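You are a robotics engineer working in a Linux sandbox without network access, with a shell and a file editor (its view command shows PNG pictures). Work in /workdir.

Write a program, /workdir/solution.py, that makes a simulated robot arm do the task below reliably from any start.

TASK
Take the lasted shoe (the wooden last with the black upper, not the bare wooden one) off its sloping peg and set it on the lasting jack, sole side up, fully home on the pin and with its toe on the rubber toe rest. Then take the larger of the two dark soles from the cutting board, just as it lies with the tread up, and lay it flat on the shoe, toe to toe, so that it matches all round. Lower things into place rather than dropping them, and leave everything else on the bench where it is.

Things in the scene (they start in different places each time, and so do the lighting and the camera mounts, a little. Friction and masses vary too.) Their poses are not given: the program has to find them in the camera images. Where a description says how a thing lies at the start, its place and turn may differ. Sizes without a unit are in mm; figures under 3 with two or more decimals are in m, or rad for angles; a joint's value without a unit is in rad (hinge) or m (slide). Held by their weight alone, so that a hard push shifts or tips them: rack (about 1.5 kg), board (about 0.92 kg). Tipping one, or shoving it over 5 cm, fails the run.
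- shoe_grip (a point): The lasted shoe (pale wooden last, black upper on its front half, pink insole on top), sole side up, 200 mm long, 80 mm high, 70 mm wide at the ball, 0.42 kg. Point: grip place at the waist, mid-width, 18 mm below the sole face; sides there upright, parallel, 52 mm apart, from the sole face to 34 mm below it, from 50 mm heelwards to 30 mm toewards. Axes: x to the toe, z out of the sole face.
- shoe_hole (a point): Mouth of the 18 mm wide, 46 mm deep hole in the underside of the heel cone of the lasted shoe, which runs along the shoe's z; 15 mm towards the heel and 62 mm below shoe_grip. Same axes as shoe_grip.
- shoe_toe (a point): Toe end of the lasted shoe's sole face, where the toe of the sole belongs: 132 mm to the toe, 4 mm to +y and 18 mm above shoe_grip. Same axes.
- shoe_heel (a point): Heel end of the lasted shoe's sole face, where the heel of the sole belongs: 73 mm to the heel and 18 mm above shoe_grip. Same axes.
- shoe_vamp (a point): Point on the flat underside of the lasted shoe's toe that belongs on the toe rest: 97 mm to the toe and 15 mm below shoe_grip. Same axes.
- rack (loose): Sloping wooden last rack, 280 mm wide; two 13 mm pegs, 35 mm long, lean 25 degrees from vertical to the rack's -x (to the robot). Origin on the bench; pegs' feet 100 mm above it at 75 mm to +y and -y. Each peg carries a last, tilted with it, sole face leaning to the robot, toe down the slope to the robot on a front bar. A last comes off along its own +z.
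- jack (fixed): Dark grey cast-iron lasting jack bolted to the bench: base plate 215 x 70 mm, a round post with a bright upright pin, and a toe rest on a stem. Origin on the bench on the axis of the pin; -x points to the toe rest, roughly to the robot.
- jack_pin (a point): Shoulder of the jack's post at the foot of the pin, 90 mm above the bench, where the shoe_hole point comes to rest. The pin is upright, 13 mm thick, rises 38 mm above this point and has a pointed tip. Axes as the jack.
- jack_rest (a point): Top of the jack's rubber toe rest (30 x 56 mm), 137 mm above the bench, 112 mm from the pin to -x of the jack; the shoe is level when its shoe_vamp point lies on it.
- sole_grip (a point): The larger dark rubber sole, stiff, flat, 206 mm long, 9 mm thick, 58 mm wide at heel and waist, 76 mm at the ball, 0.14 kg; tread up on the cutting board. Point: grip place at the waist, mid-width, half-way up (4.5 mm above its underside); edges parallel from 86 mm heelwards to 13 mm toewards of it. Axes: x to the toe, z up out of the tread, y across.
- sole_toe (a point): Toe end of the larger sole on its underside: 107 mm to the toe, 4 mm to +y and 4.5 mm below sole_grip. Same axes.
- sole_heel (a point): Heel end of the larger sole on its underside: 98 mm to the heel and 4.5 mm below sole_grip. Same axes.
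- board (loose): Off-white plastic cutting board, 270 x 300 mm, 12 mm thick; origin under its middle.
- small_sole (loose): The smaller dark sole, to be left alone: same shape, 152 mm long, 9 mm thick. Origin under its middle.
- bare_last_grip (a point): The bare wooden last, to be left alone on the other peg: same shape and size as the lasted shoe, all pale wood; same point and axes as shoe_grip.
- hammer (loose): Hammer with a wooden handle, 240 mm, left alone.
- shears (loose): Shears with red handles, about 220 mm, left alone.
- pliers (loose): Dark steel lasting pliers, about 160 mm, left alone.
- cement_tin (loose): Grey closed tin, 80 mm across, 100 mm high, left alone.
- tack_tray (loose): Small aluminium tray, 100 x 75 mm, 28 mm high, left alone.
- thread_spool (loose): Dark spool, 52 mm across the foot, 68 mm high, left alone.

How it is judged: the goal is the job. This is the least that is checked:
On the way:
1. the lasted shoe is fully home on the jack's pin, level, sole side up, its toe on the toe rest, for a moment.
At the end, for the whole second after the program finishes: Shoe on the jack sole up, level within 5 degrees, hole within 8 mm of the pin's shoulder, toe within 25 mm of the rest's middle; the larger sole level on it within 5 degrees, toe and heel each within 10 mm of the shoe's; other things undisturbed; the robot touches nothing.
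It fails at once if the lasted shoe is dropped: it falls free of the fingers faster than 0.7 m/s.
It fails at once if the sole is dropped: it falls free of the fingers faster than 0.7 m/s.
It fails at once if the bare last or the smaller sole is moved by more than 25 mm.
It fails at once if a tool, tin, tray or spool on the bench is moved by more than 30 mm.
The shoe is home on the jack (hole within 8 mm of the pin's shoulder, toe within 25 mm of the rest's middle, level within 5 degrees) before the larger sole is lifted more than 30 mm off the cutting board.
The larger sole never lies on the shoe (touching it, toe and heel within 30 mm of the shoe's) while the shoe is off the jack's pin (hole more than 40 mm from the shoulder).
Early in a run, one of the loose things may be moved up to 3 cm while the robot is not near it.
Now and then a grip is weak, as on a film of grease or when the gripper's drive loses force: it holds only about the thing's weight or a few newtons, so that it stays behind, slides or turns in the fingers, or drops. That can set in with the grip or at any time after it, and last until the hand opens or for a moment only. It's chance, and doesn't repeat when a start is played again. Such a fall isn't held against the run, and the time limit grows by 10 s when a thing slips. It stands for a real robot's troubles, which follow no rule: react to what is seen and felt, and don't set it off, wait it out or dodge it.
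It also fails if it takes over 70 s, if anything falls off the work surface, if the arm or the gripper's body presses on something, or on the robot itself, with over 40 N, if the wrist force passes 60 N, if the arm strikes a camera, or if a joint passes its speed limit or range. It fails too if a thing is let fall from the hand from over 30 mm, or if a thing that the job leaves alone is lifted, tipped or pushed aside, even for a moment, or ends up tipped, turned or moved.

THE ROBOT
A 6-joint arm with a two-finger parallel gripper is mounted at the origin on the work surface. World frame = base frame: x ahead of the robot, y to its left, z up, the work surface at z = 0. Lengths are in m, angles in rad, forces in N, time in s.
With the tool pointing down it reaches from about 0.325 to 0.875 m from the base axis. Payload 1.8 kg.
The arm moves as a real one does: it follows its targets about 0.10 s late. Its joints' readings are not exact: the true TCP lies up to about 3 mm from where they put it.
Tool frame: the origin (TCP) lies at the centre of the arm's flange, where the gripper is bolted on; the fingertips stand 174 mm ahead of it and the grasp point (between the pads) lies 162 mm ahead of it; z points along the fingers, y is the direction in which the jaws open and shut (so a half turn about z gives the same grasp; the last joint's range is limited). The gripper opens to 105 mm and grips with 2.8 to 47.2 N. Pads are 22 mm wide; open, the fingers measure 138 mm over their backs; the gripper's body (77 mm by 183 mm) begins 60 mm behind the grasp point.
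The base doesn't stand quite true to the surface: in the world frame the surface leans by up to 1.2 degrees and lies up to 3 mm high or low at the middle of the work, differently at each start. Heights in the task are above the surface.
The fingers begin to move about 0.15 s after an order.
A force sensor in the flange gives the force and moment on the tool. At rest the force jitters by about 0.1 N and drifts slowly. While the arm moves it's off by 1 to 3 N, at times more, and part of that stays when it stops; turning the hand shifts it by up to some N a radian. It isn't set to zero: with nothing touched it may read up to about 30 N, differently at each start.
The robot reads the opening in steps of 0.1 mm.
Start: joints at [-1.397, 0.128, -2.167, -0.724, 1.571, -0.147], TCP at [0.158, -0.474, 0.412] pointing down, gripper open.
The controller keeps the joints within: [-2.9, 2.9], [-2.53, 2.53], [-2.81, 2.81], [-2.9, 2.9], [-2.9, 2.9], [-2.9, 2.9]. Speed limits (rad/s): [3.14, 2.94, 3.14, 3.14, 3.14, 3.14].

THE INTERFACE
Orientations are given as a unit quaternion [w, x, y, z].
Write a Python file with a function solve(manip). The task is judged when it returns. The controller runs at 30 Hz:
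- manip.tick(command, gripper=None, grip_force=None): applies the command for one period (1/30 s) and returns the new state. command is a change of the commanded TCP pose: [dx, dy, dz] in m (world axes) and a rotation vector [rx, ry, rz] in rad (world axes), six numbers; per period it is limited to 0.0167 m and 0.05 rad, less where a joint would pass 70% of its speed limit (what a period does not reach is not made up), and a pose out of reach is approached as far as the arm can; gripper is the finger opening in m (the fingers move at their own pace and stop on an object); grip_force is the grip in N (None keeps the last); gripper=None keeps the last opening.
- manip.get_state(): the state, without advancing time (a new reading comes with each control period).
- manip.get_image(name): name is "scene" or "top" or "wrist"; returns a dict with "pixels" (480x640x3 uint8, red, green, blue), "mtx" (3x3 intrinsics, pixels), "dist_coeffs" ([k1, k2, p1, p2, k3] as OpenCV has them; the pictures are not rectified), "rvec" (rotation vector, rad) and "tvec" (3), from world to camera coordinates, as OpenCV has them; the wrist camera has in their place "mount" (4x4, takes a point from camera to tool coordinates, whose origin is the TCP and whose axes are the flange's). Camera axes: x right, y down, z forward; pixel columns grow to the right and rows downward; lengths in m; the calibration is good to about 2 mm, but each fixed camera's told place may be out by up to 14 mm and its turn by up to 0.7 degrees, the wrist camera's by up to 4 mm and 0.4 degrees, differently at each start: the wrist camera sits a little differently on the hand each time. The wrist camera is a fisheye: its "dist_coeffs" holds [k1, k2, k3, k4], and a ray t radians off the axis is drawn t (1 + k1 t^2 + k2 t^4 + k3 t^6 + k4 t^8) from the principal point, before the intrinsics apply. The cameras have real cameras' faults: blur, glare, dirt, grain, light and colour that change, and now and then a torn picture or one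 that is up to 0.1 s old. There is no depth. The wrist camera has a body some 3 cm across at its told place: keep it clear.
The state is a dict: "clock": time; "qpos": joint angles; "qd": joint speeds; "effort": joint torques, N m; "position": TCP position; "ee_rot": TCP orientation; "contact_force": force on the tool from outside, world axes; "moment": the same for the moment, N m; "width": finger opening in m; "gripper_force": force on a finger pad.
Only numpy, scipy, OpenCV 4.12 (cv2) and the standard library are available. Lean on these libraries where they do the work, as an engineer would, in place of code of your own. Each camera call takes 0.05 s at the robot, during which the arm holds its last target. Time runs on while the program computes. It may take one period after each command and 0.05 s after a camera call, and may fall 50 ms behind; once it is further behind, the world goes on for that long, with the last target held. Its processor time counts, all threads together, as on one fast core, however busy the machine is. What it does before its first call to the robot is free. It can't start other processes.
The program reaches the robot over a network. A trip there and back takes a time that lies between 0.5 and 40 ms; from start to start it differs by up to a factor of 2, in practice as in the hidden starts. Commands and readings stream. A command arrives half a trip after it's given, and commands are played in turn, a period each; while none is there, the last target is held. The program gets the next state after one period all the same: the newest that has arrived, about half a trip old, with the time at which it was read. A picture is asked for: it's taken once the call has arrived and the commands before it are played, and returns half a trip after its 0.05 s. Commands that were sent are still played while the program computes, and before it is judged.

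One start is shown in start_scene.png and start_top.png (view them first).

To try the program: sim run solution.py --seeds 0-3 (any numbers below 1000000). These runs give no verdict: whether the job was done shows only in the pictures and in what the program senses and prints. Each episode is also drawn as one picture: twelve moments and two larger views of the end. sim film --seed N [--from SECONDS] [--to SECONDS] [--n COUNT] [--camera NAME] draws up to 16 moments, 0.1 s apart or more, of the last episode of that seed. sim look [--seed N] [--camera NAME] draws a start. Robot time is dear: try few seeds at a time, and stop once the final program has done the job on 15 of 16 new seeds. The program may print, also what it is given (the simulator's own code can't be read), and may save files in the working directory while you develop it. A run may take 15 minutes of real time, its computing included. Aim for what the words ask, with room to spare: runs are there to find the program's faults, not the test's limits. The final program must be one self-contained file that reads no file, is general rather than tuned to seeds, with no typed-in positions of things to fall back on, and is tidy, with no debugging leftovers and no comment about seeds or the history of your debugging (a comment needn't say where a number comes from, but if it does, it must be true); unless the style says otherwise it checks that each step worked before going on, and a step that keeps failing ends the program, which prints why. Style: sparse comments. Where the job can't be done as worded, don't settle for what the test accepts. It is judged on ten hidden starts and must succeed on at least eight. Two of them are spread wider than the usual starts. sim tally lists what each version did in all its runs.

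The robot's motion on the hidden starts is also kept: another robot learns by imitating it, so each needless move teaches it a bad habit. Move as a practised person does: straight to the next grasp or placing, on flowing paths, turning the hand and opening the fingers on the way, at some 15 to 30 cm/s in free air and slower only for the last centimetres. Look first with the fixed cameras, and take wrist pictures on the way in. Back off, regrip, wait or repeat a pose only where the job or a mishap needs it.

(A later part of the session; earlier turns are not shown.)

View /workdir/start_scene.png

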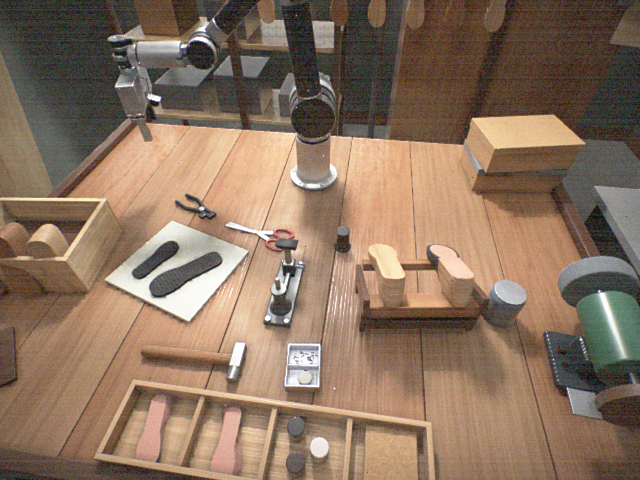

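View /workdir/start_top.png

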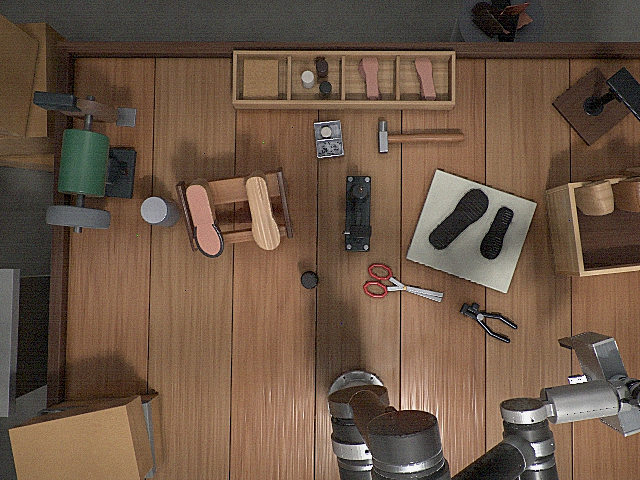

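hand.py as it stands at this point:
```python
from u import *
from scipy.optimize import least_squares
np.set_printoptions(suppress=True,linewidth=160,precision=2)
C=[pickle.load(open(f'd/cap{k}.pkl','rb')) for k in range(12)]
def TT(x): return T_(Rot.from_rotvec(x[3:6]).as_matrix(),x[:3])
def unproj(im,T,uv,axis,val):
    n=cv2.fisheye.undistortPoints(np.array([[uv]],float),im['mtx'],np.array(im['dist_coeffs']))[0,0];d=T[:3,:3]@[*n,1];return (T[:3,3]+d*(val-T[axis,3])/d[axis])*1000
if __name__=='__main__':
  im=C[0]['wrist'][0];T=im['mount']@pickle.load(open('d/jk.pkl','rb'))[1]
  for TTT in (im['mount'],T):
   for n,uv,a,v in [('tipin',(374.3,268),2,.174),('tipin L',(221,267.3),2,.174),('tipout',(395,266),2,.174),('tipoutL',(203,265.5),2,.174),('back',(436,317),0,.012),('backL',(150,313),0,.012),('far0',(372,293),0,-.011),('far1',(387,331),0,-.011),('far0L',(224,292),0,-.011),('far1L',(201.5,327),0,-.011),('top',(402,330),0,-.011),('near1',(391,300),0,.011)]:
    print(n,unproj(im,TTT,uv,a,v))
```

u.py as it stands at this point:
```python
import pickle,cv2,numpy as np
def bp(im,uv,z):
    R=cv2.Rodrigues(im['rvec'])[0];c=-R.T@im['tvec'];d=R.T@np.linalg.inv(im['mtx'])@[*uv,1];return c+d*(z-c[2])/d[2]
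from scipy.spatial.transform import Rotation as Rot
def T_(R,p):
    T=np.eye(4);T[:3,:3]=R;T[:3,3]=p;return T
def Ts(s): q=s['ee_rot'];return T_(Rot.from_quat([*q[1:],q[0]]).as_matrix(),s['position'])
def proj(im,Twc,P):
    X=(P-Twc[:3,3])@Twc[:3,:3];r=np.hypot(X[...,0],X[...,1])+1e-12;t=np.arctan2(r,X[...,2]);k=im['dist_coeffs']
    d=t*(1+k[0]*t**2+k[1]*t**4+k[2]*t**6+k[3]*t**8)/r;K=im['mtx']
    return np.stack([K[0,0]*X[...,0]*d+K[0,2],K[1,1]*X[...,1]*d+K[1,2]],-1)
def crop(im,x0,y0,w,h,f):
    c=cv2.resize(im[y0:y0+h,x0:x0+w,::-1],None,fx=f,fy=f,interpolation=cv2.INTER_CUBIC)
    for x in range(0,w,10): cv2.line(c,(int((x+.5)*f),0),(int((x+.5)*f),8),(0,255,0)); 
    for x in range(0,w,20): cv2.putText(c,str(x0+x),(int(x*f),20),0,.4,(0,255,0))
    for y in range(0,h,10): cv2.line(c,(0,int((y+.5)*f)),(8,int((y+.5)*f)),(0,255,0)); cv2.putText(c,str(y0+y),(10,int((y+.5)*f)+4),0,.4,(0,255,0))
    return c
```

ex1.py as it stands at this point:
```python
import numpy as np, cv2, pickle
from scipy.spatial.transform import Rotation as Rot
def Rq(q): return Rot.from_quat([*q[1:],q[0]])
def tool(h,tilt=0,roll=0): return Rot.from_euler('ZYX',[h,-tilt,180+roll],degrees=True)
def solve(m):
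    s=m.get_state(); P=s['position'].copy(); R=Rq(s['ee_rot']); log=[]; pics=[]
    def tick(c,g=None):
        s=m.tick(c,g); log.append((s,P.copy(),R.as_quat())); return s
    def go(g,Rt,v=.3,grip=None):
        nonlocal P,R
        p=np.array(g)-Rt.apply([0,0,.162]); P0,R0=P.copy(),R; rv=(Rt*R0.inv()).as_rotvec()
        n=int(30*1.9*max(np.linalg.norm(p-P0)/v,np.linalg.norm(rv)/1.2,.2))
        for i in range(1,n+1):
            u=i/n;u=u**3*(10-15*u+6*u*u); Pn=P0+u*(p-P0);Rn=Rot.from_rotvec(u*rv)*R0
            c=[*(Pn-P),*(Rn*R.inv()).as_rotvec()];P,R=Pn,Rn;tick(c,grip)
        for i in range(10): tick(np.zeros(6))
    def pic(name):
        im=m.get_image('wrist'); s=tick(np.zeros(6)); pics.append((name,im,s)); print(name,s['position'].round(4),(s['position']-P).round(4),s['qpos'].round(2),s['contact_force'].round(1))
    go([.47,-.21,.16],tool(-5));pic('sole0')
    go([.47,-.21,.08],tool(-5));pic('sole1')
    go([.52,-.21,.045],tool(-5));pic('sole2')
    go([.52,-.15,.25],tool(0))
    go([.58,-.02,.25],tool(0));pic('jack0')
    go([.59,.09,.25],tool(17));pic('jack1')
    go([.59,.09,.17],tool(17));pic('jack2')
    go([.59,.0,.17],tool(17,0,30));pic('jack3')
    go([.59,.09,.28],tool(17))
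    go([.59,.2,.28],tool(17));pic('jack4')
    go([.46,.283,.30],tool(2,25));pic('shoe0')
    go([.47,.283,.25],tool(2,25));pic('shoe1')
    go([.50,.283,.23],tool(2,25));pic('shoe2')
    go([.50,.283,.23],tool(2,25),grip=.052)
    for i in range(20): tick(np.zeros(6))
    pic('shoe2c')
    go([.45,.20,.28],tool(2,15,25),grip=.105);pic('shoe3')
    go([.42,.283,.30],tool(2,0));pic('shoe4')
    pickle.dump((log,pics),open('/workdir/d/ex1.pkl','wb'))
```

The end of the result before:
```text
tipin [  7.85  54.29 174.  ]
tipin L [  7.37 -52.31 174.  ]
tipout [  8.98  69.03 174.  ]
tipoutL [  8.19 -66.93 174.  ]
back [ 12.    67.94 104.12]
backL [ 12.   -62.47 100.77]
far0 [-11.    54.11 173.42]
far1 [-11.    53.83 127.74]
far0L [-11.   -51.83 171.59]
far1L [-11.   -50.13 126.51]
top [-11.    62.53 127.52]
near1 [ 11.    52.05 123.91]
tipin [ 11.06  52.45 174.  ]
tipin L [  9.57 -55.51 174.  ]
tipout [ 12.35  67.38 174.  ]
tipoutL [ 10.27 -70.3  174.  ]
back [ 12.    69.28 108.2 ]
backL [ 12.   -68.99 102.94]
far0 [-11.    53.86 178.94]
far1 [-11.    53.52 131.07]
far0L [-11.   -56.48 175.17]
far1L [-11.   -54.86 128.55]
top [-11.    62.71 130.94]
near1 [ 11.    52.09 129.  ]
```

```bash
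cd /workdir; cat >> u.py <<'E'
def TT(x): return T_(Rot.from_rotvec(x[3:6]).as_matrix(),x[:3])
def ap(T,P): return P@T[:3,:3].T+T[:3,3]
def grey(im): return cv2.GaussianBlur(cv2.cvtColor(im['pixels'],cv2.COLOR_RGB2GRAY).astype(np.float32),(0,0),.7)
def poly(pts,step,closed=False):
    pts=np.array(pts,float)
    if closed: pts=np.vstack([pts,pts[:1]])
    P=[];Tn=[]
    for a,b in zip(pts,pts[1:]):
        L=np.linalg.norm(b-a);n=step if step<0 else -max(1,round(L/step));n=-n
        for u in (np.arange(n)+.5)/n: P.append(a+u*(b-a));Tn.append((b-a)/L)
    return np.array(P)/1000,np.array(Tn)
def edges(g,uv,uv2,R):
    t=uv2-uv;t/=np.linalg.norm(t,axis=1,keepdims=True);n=np.c_[-t[:,1],t[:,0]]
    s=np.arange(-R-.5,R+.51,.25);pr=0
    for k in(-1,0,1):
        m=(uv[:,None]+k*t[:,None]+s[None,:,None]*n[:,None]).astype(np.float32);pr=pr+cv2.remap(g,m,None,cv2.INTER_CUBIC)/3
    d=pr[:,4:]-pr[:,:-4];s=s[2:-2];i=(d*np.exp(-.5*(s/R)**2)).argmax(1);i=np.clip(i,2,len(s)-3);r=np.arange(len(i))
    a,b,c=d[r,i-2],d[r,i],d[r,i+2];o=s[i]+.5*np.clip(.5*(a-c)/np.minimum(a-2*b+c,-1e-3),-1,1)
    return uv+o[:,None]*n,n,b
def draw(im,uvs,box,f=4):
    x0,y0,w,h=box;c=cv2.resize(im['pixels'][y0:y0+h,x0:x0+w,::-1],None,fx=f,fy=f,interpolation=cv2.INTER_CUBIC)
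    for uv,col in zip(uvs,[(0,255,0),(255,0,255)]):
        for p in uv: cv2.circle(c,tuple(((p-[x0,y0]+.5)*f-.5).round().astype(int).tolist()),1,col,-1)
    return c
E
cat > hand2.py <<'E'
from hand import *
def model(g):
    xn,xf,zt,yo,xb,yb=g;w=52.7;P=[];Tn=[]
    for s in(1,-1):
        for pts,n in [([(xn,w,161),(xn,w,173)],4),([(xn,w+1,174),(xn,w+9,174)],4),([(xb,yo,171),(xb,yb,115)],10),([(xf,w,zt+2),(xf,w,171)],10),([(xf,w+7,zt),(xf,w+1,zt)],3)]:
            pts=(np.array(pts)*[1,s,1])[::-s];p,t=poly(pts,-n);P+=[p];Tn+=[t]
    return np.vstack(P),np.vstack(Tn)
ims=[c['wrist'][0] for c in C];G=[grey(i) for i in ims]
x=np.r_[11,-11,130,68,12,69,np.zeros(72)]
for R in (8,6,4,2.5,2,2):
    P,Tn=model(x[:6]);O=[]
    for k,im in enumerate(ims):
        T=im['mount']@TT(x[6+6*k:12+6*k]);O.append(edges(G[k],proj(im,T,P),proj(im,T,P+Tn*1e-3),R))
    def res(x):
        P,Tn=model(x[:6]);r=[]
        for k,im in enumerate(ims):
            T=im['mount']@TT(x[6+6*k:12+6*k]);r.append(((proj(im,T,P)-O[k][0])*O[k][1]).sum(1)*(O[k][2]>3)/.3)
        return np.r_[np.concatenate(r),(x[6:].reshape(-1,6)/[.002,.002,.002,.003,.003,.003]).ravel()*.7,(x[0]+x[1])/.1,(x[4]-12)/.3]
    s=least_squares(res,x,loss='soft_l1',x_scale='jac',max_nfev=15);x=s.x;print(x[:6],np.median(abs(s.fun[:744]))*.3)
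E=x[6:].reshape(-1,6);print(E*[1e3,1e3,1e3,57,57,57],E.mean(0)*[1e3,1e3,1e3,57,57,57])
print((s.fun[:744].reshape(12,-1)*.3).mean(0))
pickle.dump(E,open('d/E.pkl','wb'))
cv2.imwrite('pics/a.png',np.vstack([draw(ims[k],[proj(ims[k],ims[k]['mount']@TT(E[k]),P)],(130,250,330,100),5) for k in(0,5,9)]))
E
python3 hand2.py
```

View /workdir/pics/a.png

```text
[  9.31  -9.64 125.66  67.01  11.89  68.72] 0.10743284891779847
[  9.04  -9.06 123.42  66.82  12.54  68.58] 0.10627097496799133
[  9.08  -9.1  123.89  66.7   12.48  68.64] 0.10124166442928235
[  9.1   -9.12 123.98  66.77  12.41  68.7 ] 0.09418643498921982
[  9.1   -9.12 123.97  66.81  12.37  68.74] 0.08679370582910552
[  9.11  -9.14 124.03  66.82  12.35  68.75] 0.08687700046082945
[[-2.04 -2.32 -4.7  -0.11  0.24  0.26]
 [ 2.77 -1.18 -5.11  0.08 -0.02  0.3 ]
 [ 0.19  1.64 -8.12 -0.1  -0.09  0.31]
 [-0.56 -0.15 -3.52 -0.09  0.05  0.11]
 [-0.94 -2.8  -6.58 -0.17 -0.05 -0.16]
 [-0.84  3.53 -6.59  0.01 -0.13 -0.03]
 [-1.16 -0.89 -2.28 -0.07 -0.1   0.1 ]
 [ 0.93  0.01 -4.72  0.04 -0.06  0.17]
 [ 1.16 -1.42 -4.72 -0.24 -0.03 -0.15]
 [-2.   -0.99 -4.29 -0.41  0.01  0.  ]
 [-1.1  -2.57 -7.61 -0.07 -0.13 -0.09]
 [ 1.91 -1.99 -7.77 -0.24  0.2   0.23]] [-0.14 -0.76 -5.5  -0.11 -0.01  0.09]
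[ 0.59  0.32 -0.08 -0.12  0.03  0.02  0.01  0.    0.07 -0.02  0.    0.01  0.03 -0.03 -0.05 -0.07 -0.06  0.18  0.01 -0.14  0.01  0.05  0.01 -0.03 -0.03 -0.04
 -0.04 -0.07  0.06  0.06  0.09 -1.12 -0.73  0.06  0.51 -0.08  0.02 -0.18 -0.06 -0.01 -0.03  0.02 -0.02 -0.17 -0.22 -0.13 -0.13  0.03  0.01 -0.07 -0.    0.04
 -0.01  0.    0.01  0.01  0.01 -0.01  0.25 -0.11 -0.04 -0.08]
```

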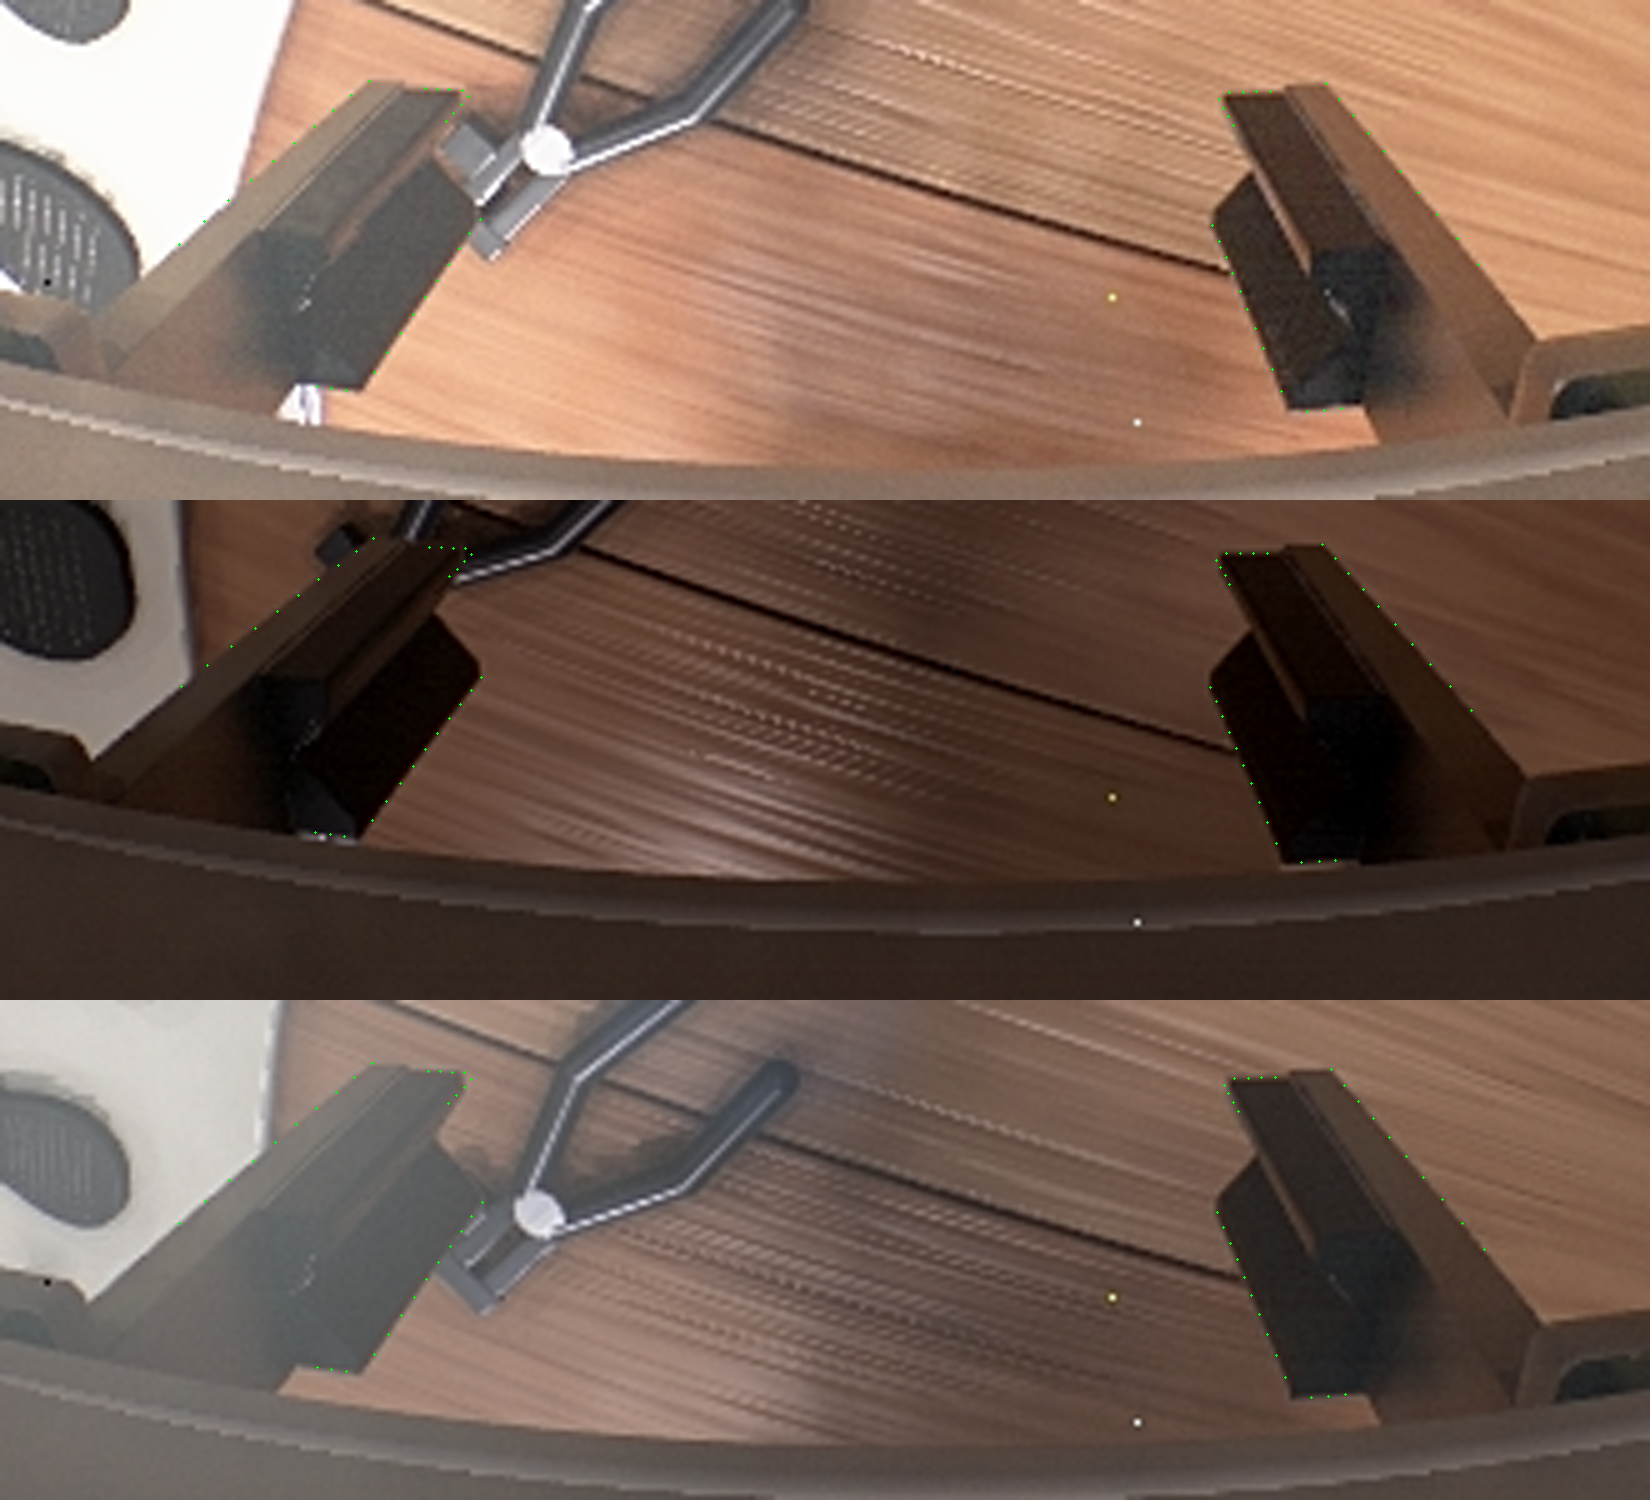

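```bash
cd /workdir; sed -i 's/xn,xf,zt,yo,xb,yb=g;w=52.7/xn,xf,zt,yo,w,yb=g;xb=12.3/; s/(\[(xn,w,161),(xn,w,173)\],4),//; s/np.r_\[11,-11,130,68,12,69/np.r_[10,-10,128,68,54,69/; s/,(x\[4\]-12)\/.3\]/,x[6:].reshape(-1,6)[:,2].mean()\/.0002]/; s/744/648/g' hand2.py; python3 hand2.py
cat > shp.py <<'E'
from u import *
np.set_printoptions(suppress=True,linewidth=160,precision=2)
log,pics=pickle.load(open('d/ex1.pkl','rb'));D={p[0]:p for p in pics};E=TT(pickle.load(open('d/E.pkl','rb'))[0])
def cam(n): return Ts(D[n][2])@D[n][1]['mount']@E
def rect(n,T,xr,yr,f=4):
    X,Y=np.meshgrid(np.arange(*xr,1/f),np.arange(*yr,-1/f));P=np.stack([X,Y,0*X],-1)/1000
    c=cv2.remap(D[n][1]['pixels'][...,::-1],proj(D[n][1],cam(n),ap(T,P)).astype(np.float32),None,cv2.INTER_CUBIC)
    for x in range(-200,200,10): cv2.line(c,((x-xr[0])*f,0),((x-xr[0])*f,10),(0,160,0)); cv2.putText(c,str(x),((x-xr[0])*f,22),0,.35,(0,160,0))
    for y in range(-60,60,10): cv2.line(c,(0,(yr[0]-y)*f),(10,(yr[0]-y)*f),(0,160,0)); cv2.putText(c,str(y),(12,(yr[0]-y)*f),0,.35,(0,160,0))
    return c
def pose(x,y,z,yaw,pitch=0): return T_(Rot.from_euler('ZY',[yaw,pitch],degrees=True).as_matrix(),[x,y,z])
J=pickle.load(open('d/jk.pkl','rb'))[0]
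if __name__=='__main__':
  S=pose(.52,-.205,.021,175);H=pose(.54,.283,.168,182,25)
  cv2.imwrite('pics/a.png',np.vstack([np.hstack([rect(n,S,(-115,125),(50,-50)) for n in('sole0','sole1')]),np.hstack([rect(n,H,(-95,145),(50,-50)) for n in('shoe0','shoe1')]),np.hstack([rect(n,H,(-95,145),(50,-50)) for n in('shoe3','shoe4')]),np.hstack([rect(n,J@pose(0,0,.012,0),(-175,65),(50,-50)) for n in('jack1','jack3')])]))
E
python3 shp.py
```

View /workdir/pics/a.png

```text
[ 10.38 -10.39 128.63  67.13  53.37  68.59] 0.18310750690448593
[  8.65  -8.51 124.91  64.06  50.59  65.85] 0.08925356159710797
[  8.28  -8.27 124.08  63.66  50.31  65.6 ] 0.09240061931725979
[  8.26  -8.24 124.05  63.64  50.31  65.62] 0.08288149337635281
[  8.2   -8.18 123.88  63.57  50.23  65.54] 0.08260600360855767
[  8.2   -8.19 123.91  63.58  50.25  65.57] 0.07794304179993618
[[-2.51 -0.51  0.57  0.01  0.17  0.31]
 [ 1.69  0.27  0.34  0.06  0.04  0.29]
 [-0.63  2.88 -2.49 -0.16 -0.08  0.31]
 [-1.46  1.31  1.83 -0.09  0.13  0.14]
 [-1.81 -1.17 -1.14 -0.14  0.01 -0.17]
 [-1.79  4.51 -0.94 -0.13 -0.04 -0.01]
 [-2.15  0.22  3.21 -0.24 -0.02  0.07]
 [-0.08  1.26  0.78 -0.05  0.03  0.19]
 [ 0.62  0.33  0.69 -0.14 -0.12 -0.1 ]
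 [-2.62  0.53  1.18 -0.4   0.01  0.05]
 [-1.8  -1.01 -2.   -0.08 -0.14 -0.09]
 [ 0.81 -0.62 -2.18 -0.31  0.27  0.2 ]] [-0.98  0.67 -0.01 -0.14  0.02  0.1 ]
[ 0.04  0.02  0.01 -0.    0.11 -0.01 -0.01  0.   -0.02 -0.07 -0.08 -0.16 -0.12  1.26  0.6  -0.16 -0.04  0.09  0.04 -0.02 -0.02 -0.02 -0.03 -0.06  0.04  0.03
  0.03  0.31 -0.03 -0.14 -0.13  0.31 -0.12 -0.   -0.02 -0.17 -0.22  0.04 -0.16  0.04  0.02 -0.07 -0.01  0.02 -0.02 -0.04 -0.02 -0.02 -0.06 -0.02  0.9  -0.07
 -0.01 -0.04]
```

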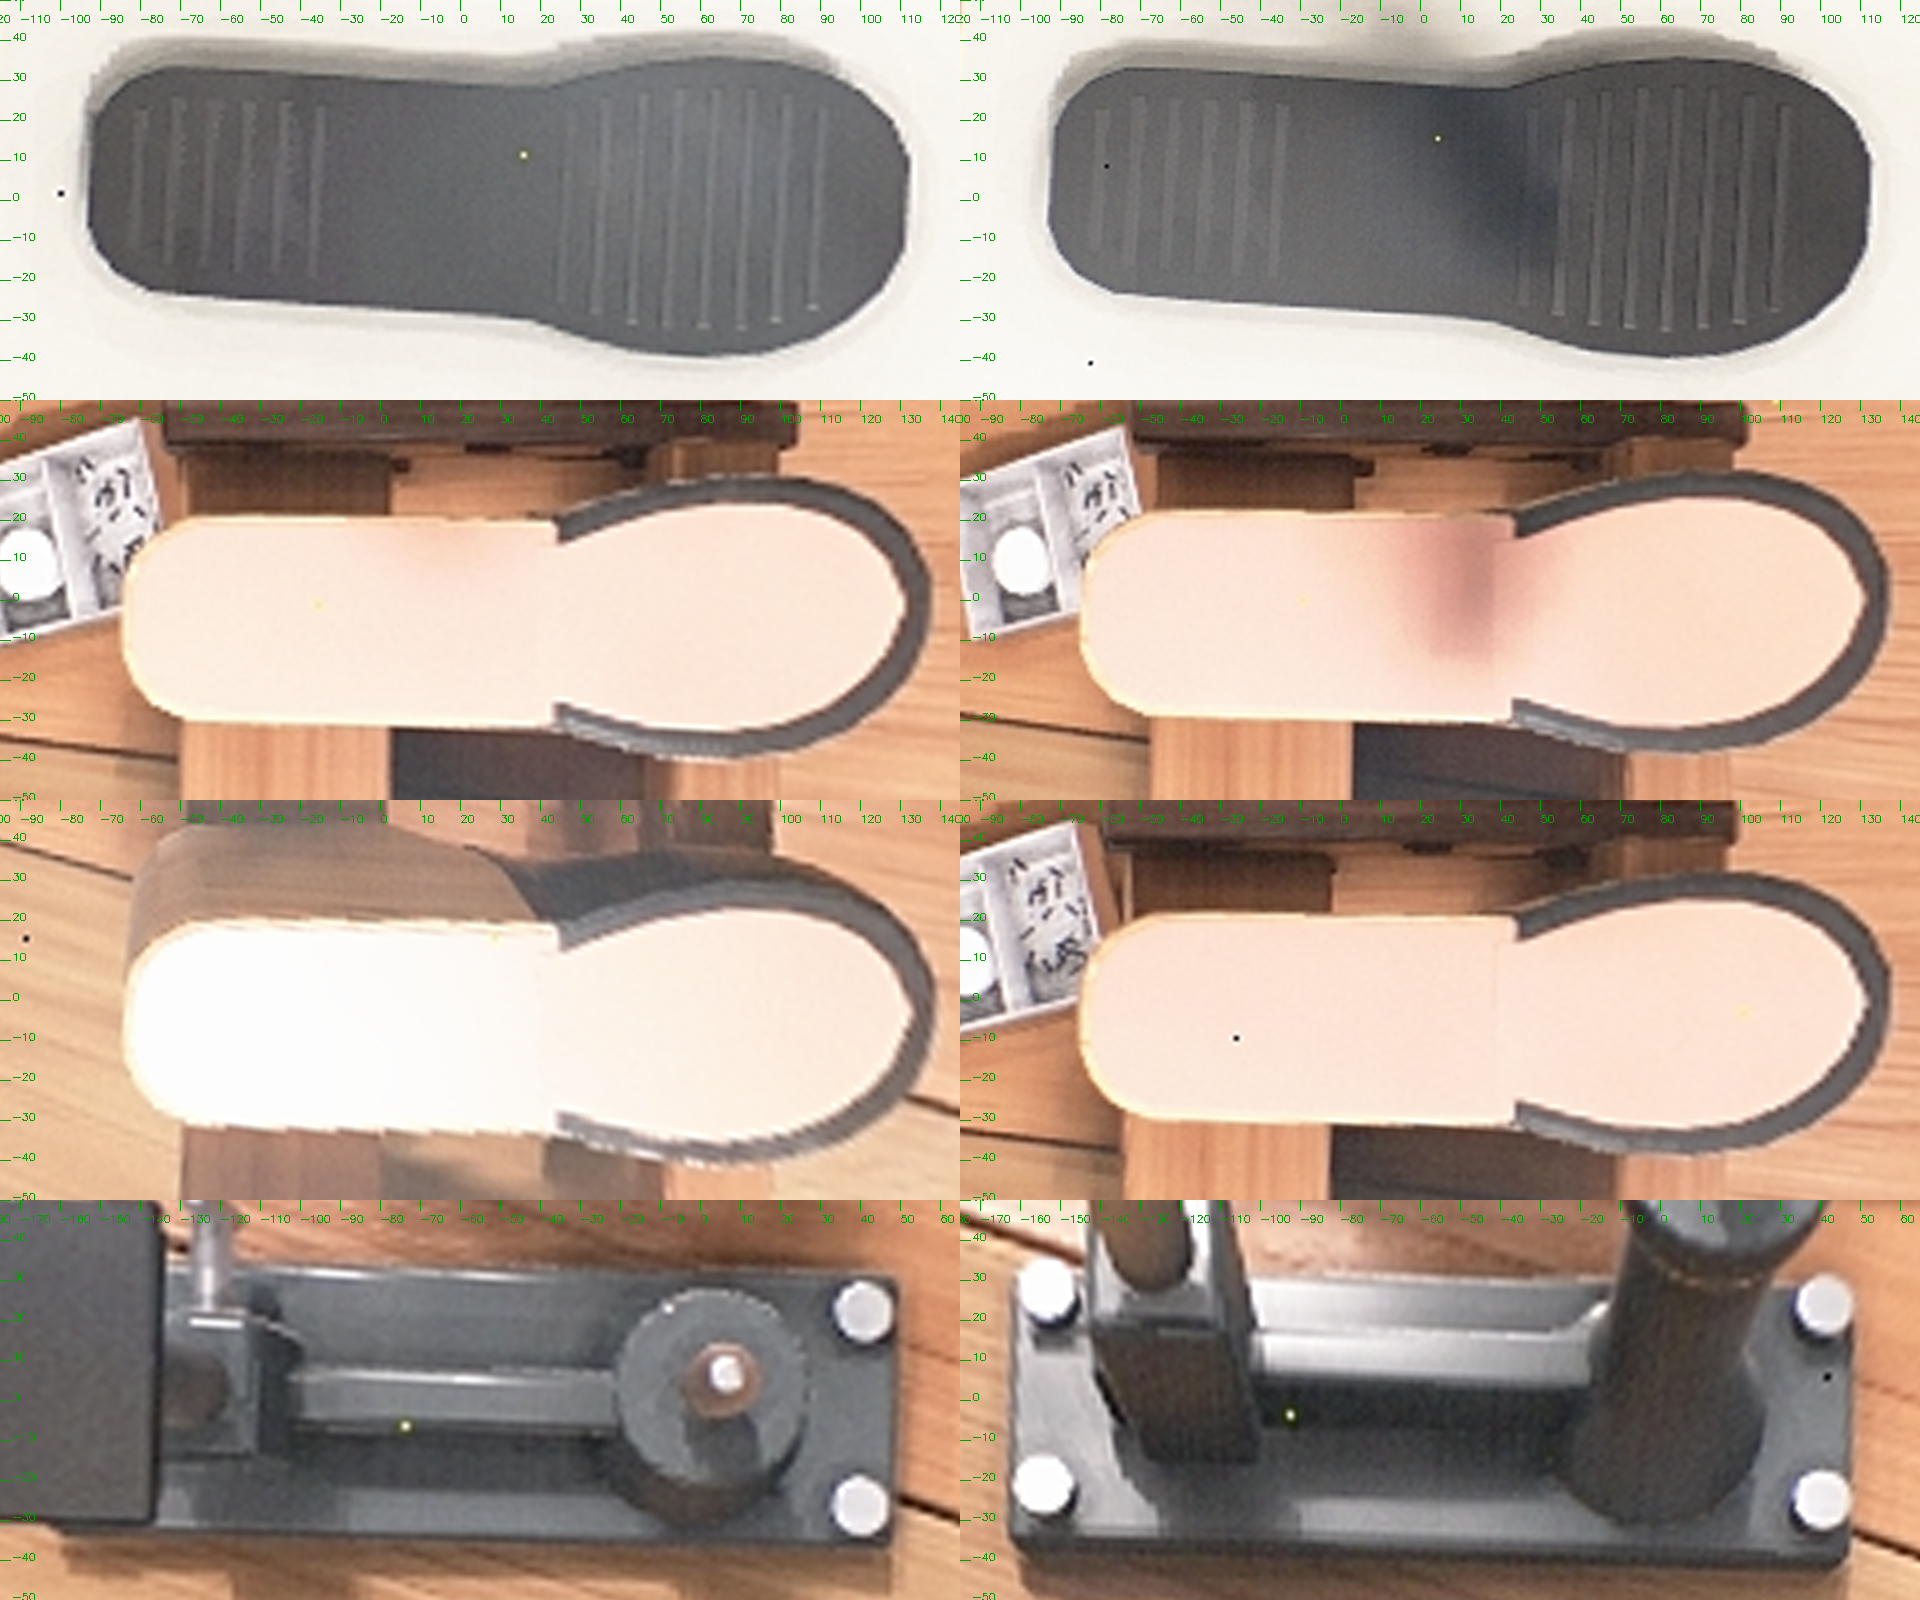

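```bash
cd /workdir; python3 - <<'E'
s=open('ex1.py').read()
a=s.index("    go([.47,-.21,.16]");b=s.index("    pickle.dump")
s=s[:a]+'''    go([.53,-.37,.10],tool(-5));pic('w105')
    go([.53,-.37,.10],tool(-5),grip=.06)
    for i in range(10): tick(np.zeros(6))
    pic('w60')
    go([.53,-.37,.10],tool(-5),grip=.02)
    for i in range(10): tick(np.zeros(6))
    pic('w20')
    go([.515,-.208,.045],tool(-8),grip=.085);pic('pre')
    f0=m.get_state()['contact_force'][2]
    for i in range(120):
        P=P+[0,0,-.0005];s=tick([0,0,-.0005,0,0,0])
        if s['position'][2]<.195: print(round(P[2],4),s['position'][2].round(4),(s['contact_force'][2]-f0).round(1))
        if s['contact_force'][2]-f0>4: break
    for i in range(8):
        s=tick(np.zeros(6));print(round(P[2],4),s['position'][2].round(4),(s['contact_force'][2]-f0).round(1))
    pic('touch')
    go([.515,-.208,.22],tool(-8),grip=.105)
    go([.62,.06,.22],tool(80));pic('j80')
    go([.62,.16,.22],tool(-60));pic('j-60')
    go([.54,.1,.2],tool(17,25));pic('jt')
    go([.58,-.1,.25],tool(0));pic('js')
    for sg in (1,-1):
      for i in range(44):
        d=np.array([0,sg*.008*min(1,(i+1)/8,(44-i)/8),0]);P=P+d;tick([*d,0,0,0])
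        if i in(12,18,24,30,36):
            s0=m.get_state();im=m.get_image('wrist');s=m.get_state();log.append((s,P.copy(),R.as_quat()));pics.append(('mv',im,s,s0));print(s0['clock'],s['clock'])
    for i in range(10): tick(np.zeros(6))
'''+s[b:].replace('ex1','ex2')
open('ex2.py','w').write(s)
E
sim run ex2.py --seeds 0; python3 -c "
from u import *
log,pics=pickle.load(open('d/ex2.pkl','rb'))
ims=[cv2.putText(p[1]['pixels'][:380,:,::-1].copy(),p[0],(10,370),0,1,(0,255,0),2) for p in pics]
cv2.imwrite('pics/a.png',np.vstack([np.hstack(ims[i:i+3]) for i in range(0,12,3)]))"
```

View /workdir/pics/a.png

```text
seed 0: ran (27.0 s)
  peaks (forces smoothed over 0.04 s; joint_speed as a share of its limit): {'wrist_N': 15.72, 'joint_speed': 0.48}
  printed:
    w105 [ 0.53   -0.3703  0.2633] [-0.     -0.0003  0.0013] [-0.72  0.72 -1.83 -0.99  1.57 -0.64] [ -3.8   8.  -21.4]
    w60 [ 0.53   -0.3703  0.2623] [-0.     -0.0003  0.0003] [-0.72  0.72 -1.83 -0.99  1.57 -0.64] [ -4.1   7.9 -20.9]
    w20 [ 0.53   -0.3703  0.2623] [-0.     -0.0003  0.0003] [-0.72  0.72 -1.83 -0.99  1.57 -0.64] [ -3.8   8.5 -21.1]
    pre [ 0.5153 -0.2079  0.208 ] [0.0003 0.0001 0.001 ] [-0.52  0.76 -2.14 -1.34  1.57 -0.38] [ -3.2   8.3 -20.8]
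    0.1935 0.195 0.2
    0.193 0.1944 0.1
    0.1925 0.1939 0.2
    0.192 0.1933 0.1
    0.1915 0.1928 -0.1
    0.191 0.1922 0.4
    0.1905 0.1917 -0.2
    0.19 0.1914 0.3
    0.1895 0.1911 0.3
    0.189 0.1908 0.1
    0.1885 0.1904 0.4
    0.188 0.19 0.1
    0.1875 0.1896 0.2
    0.187 0.1891 0.2
    0.1865 0.1887 0.6
    0.186 0.1882 0.3
    0.1855 0.1877 0.7
    0.185 0.1873 0.6
    0.1845 0.1868 0.2
    0.184 0.1863 0.6
    0.1835 0.1859 11.3
    0.1835 0.1859 12.2
    0.1835 0.1859 14.2
    0.1835 0.1859 15.5
    0.1835 0.186 15.6
    0.1835 0.186 14.6
    0.1835 0.186 14.8
    0.1835 0.186 14.6
    0.1835 0.186 14.8
    touch [ 0.5155 -0.2081  0.186 ] [ 0.0005 -0.0001  0.0025] [-0.52  0.83 -2.13 -1.4   1.57 -0.38] [-7.4 12.4 -6.2]
    j80 [0.62   0.0596 0.3831] [ 0.     -0.0004  0.0011] [-0.02  0.44 -1.83 -0.7   1.57 -1.42] [ -1.4  -5.  -21. ]
    j-60 [0.62   0.1598 0.3829] [ 0.     -0.0002  0.0009] [ 0.14  0.48 -1.77 -0.68  1.57  1.19] [  4.8  11.8 -20.9]
    jt [0.4746 0.0799 0.3478] [ 0.0001 -0.0001  0.001 ] [ 0.    0.53 -2.38 -1.77  1.69 -0.27] [ -3.7   5.9 -24.5]
    js [ 0.5797 -0.1003  0.4129] [-0.0003 -0.0003  0.0009] [-0.3   0.32 -1.9  -0.66  1.57 -0.3 ] [ -4.2   8.2 -21.7]
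    22.2417 22.3
    22.5 22.5667
    22.7667 22.825
    23.025 23.0833
    23.2833 23.35
    24.0167 24.075
    24.275 24.3417
    24.5417 24.6
    24.8 24.8583
    25.0583 25.125
seed 0 drawn, picture: /workdir/pics/film_14_0.png
1 run
```

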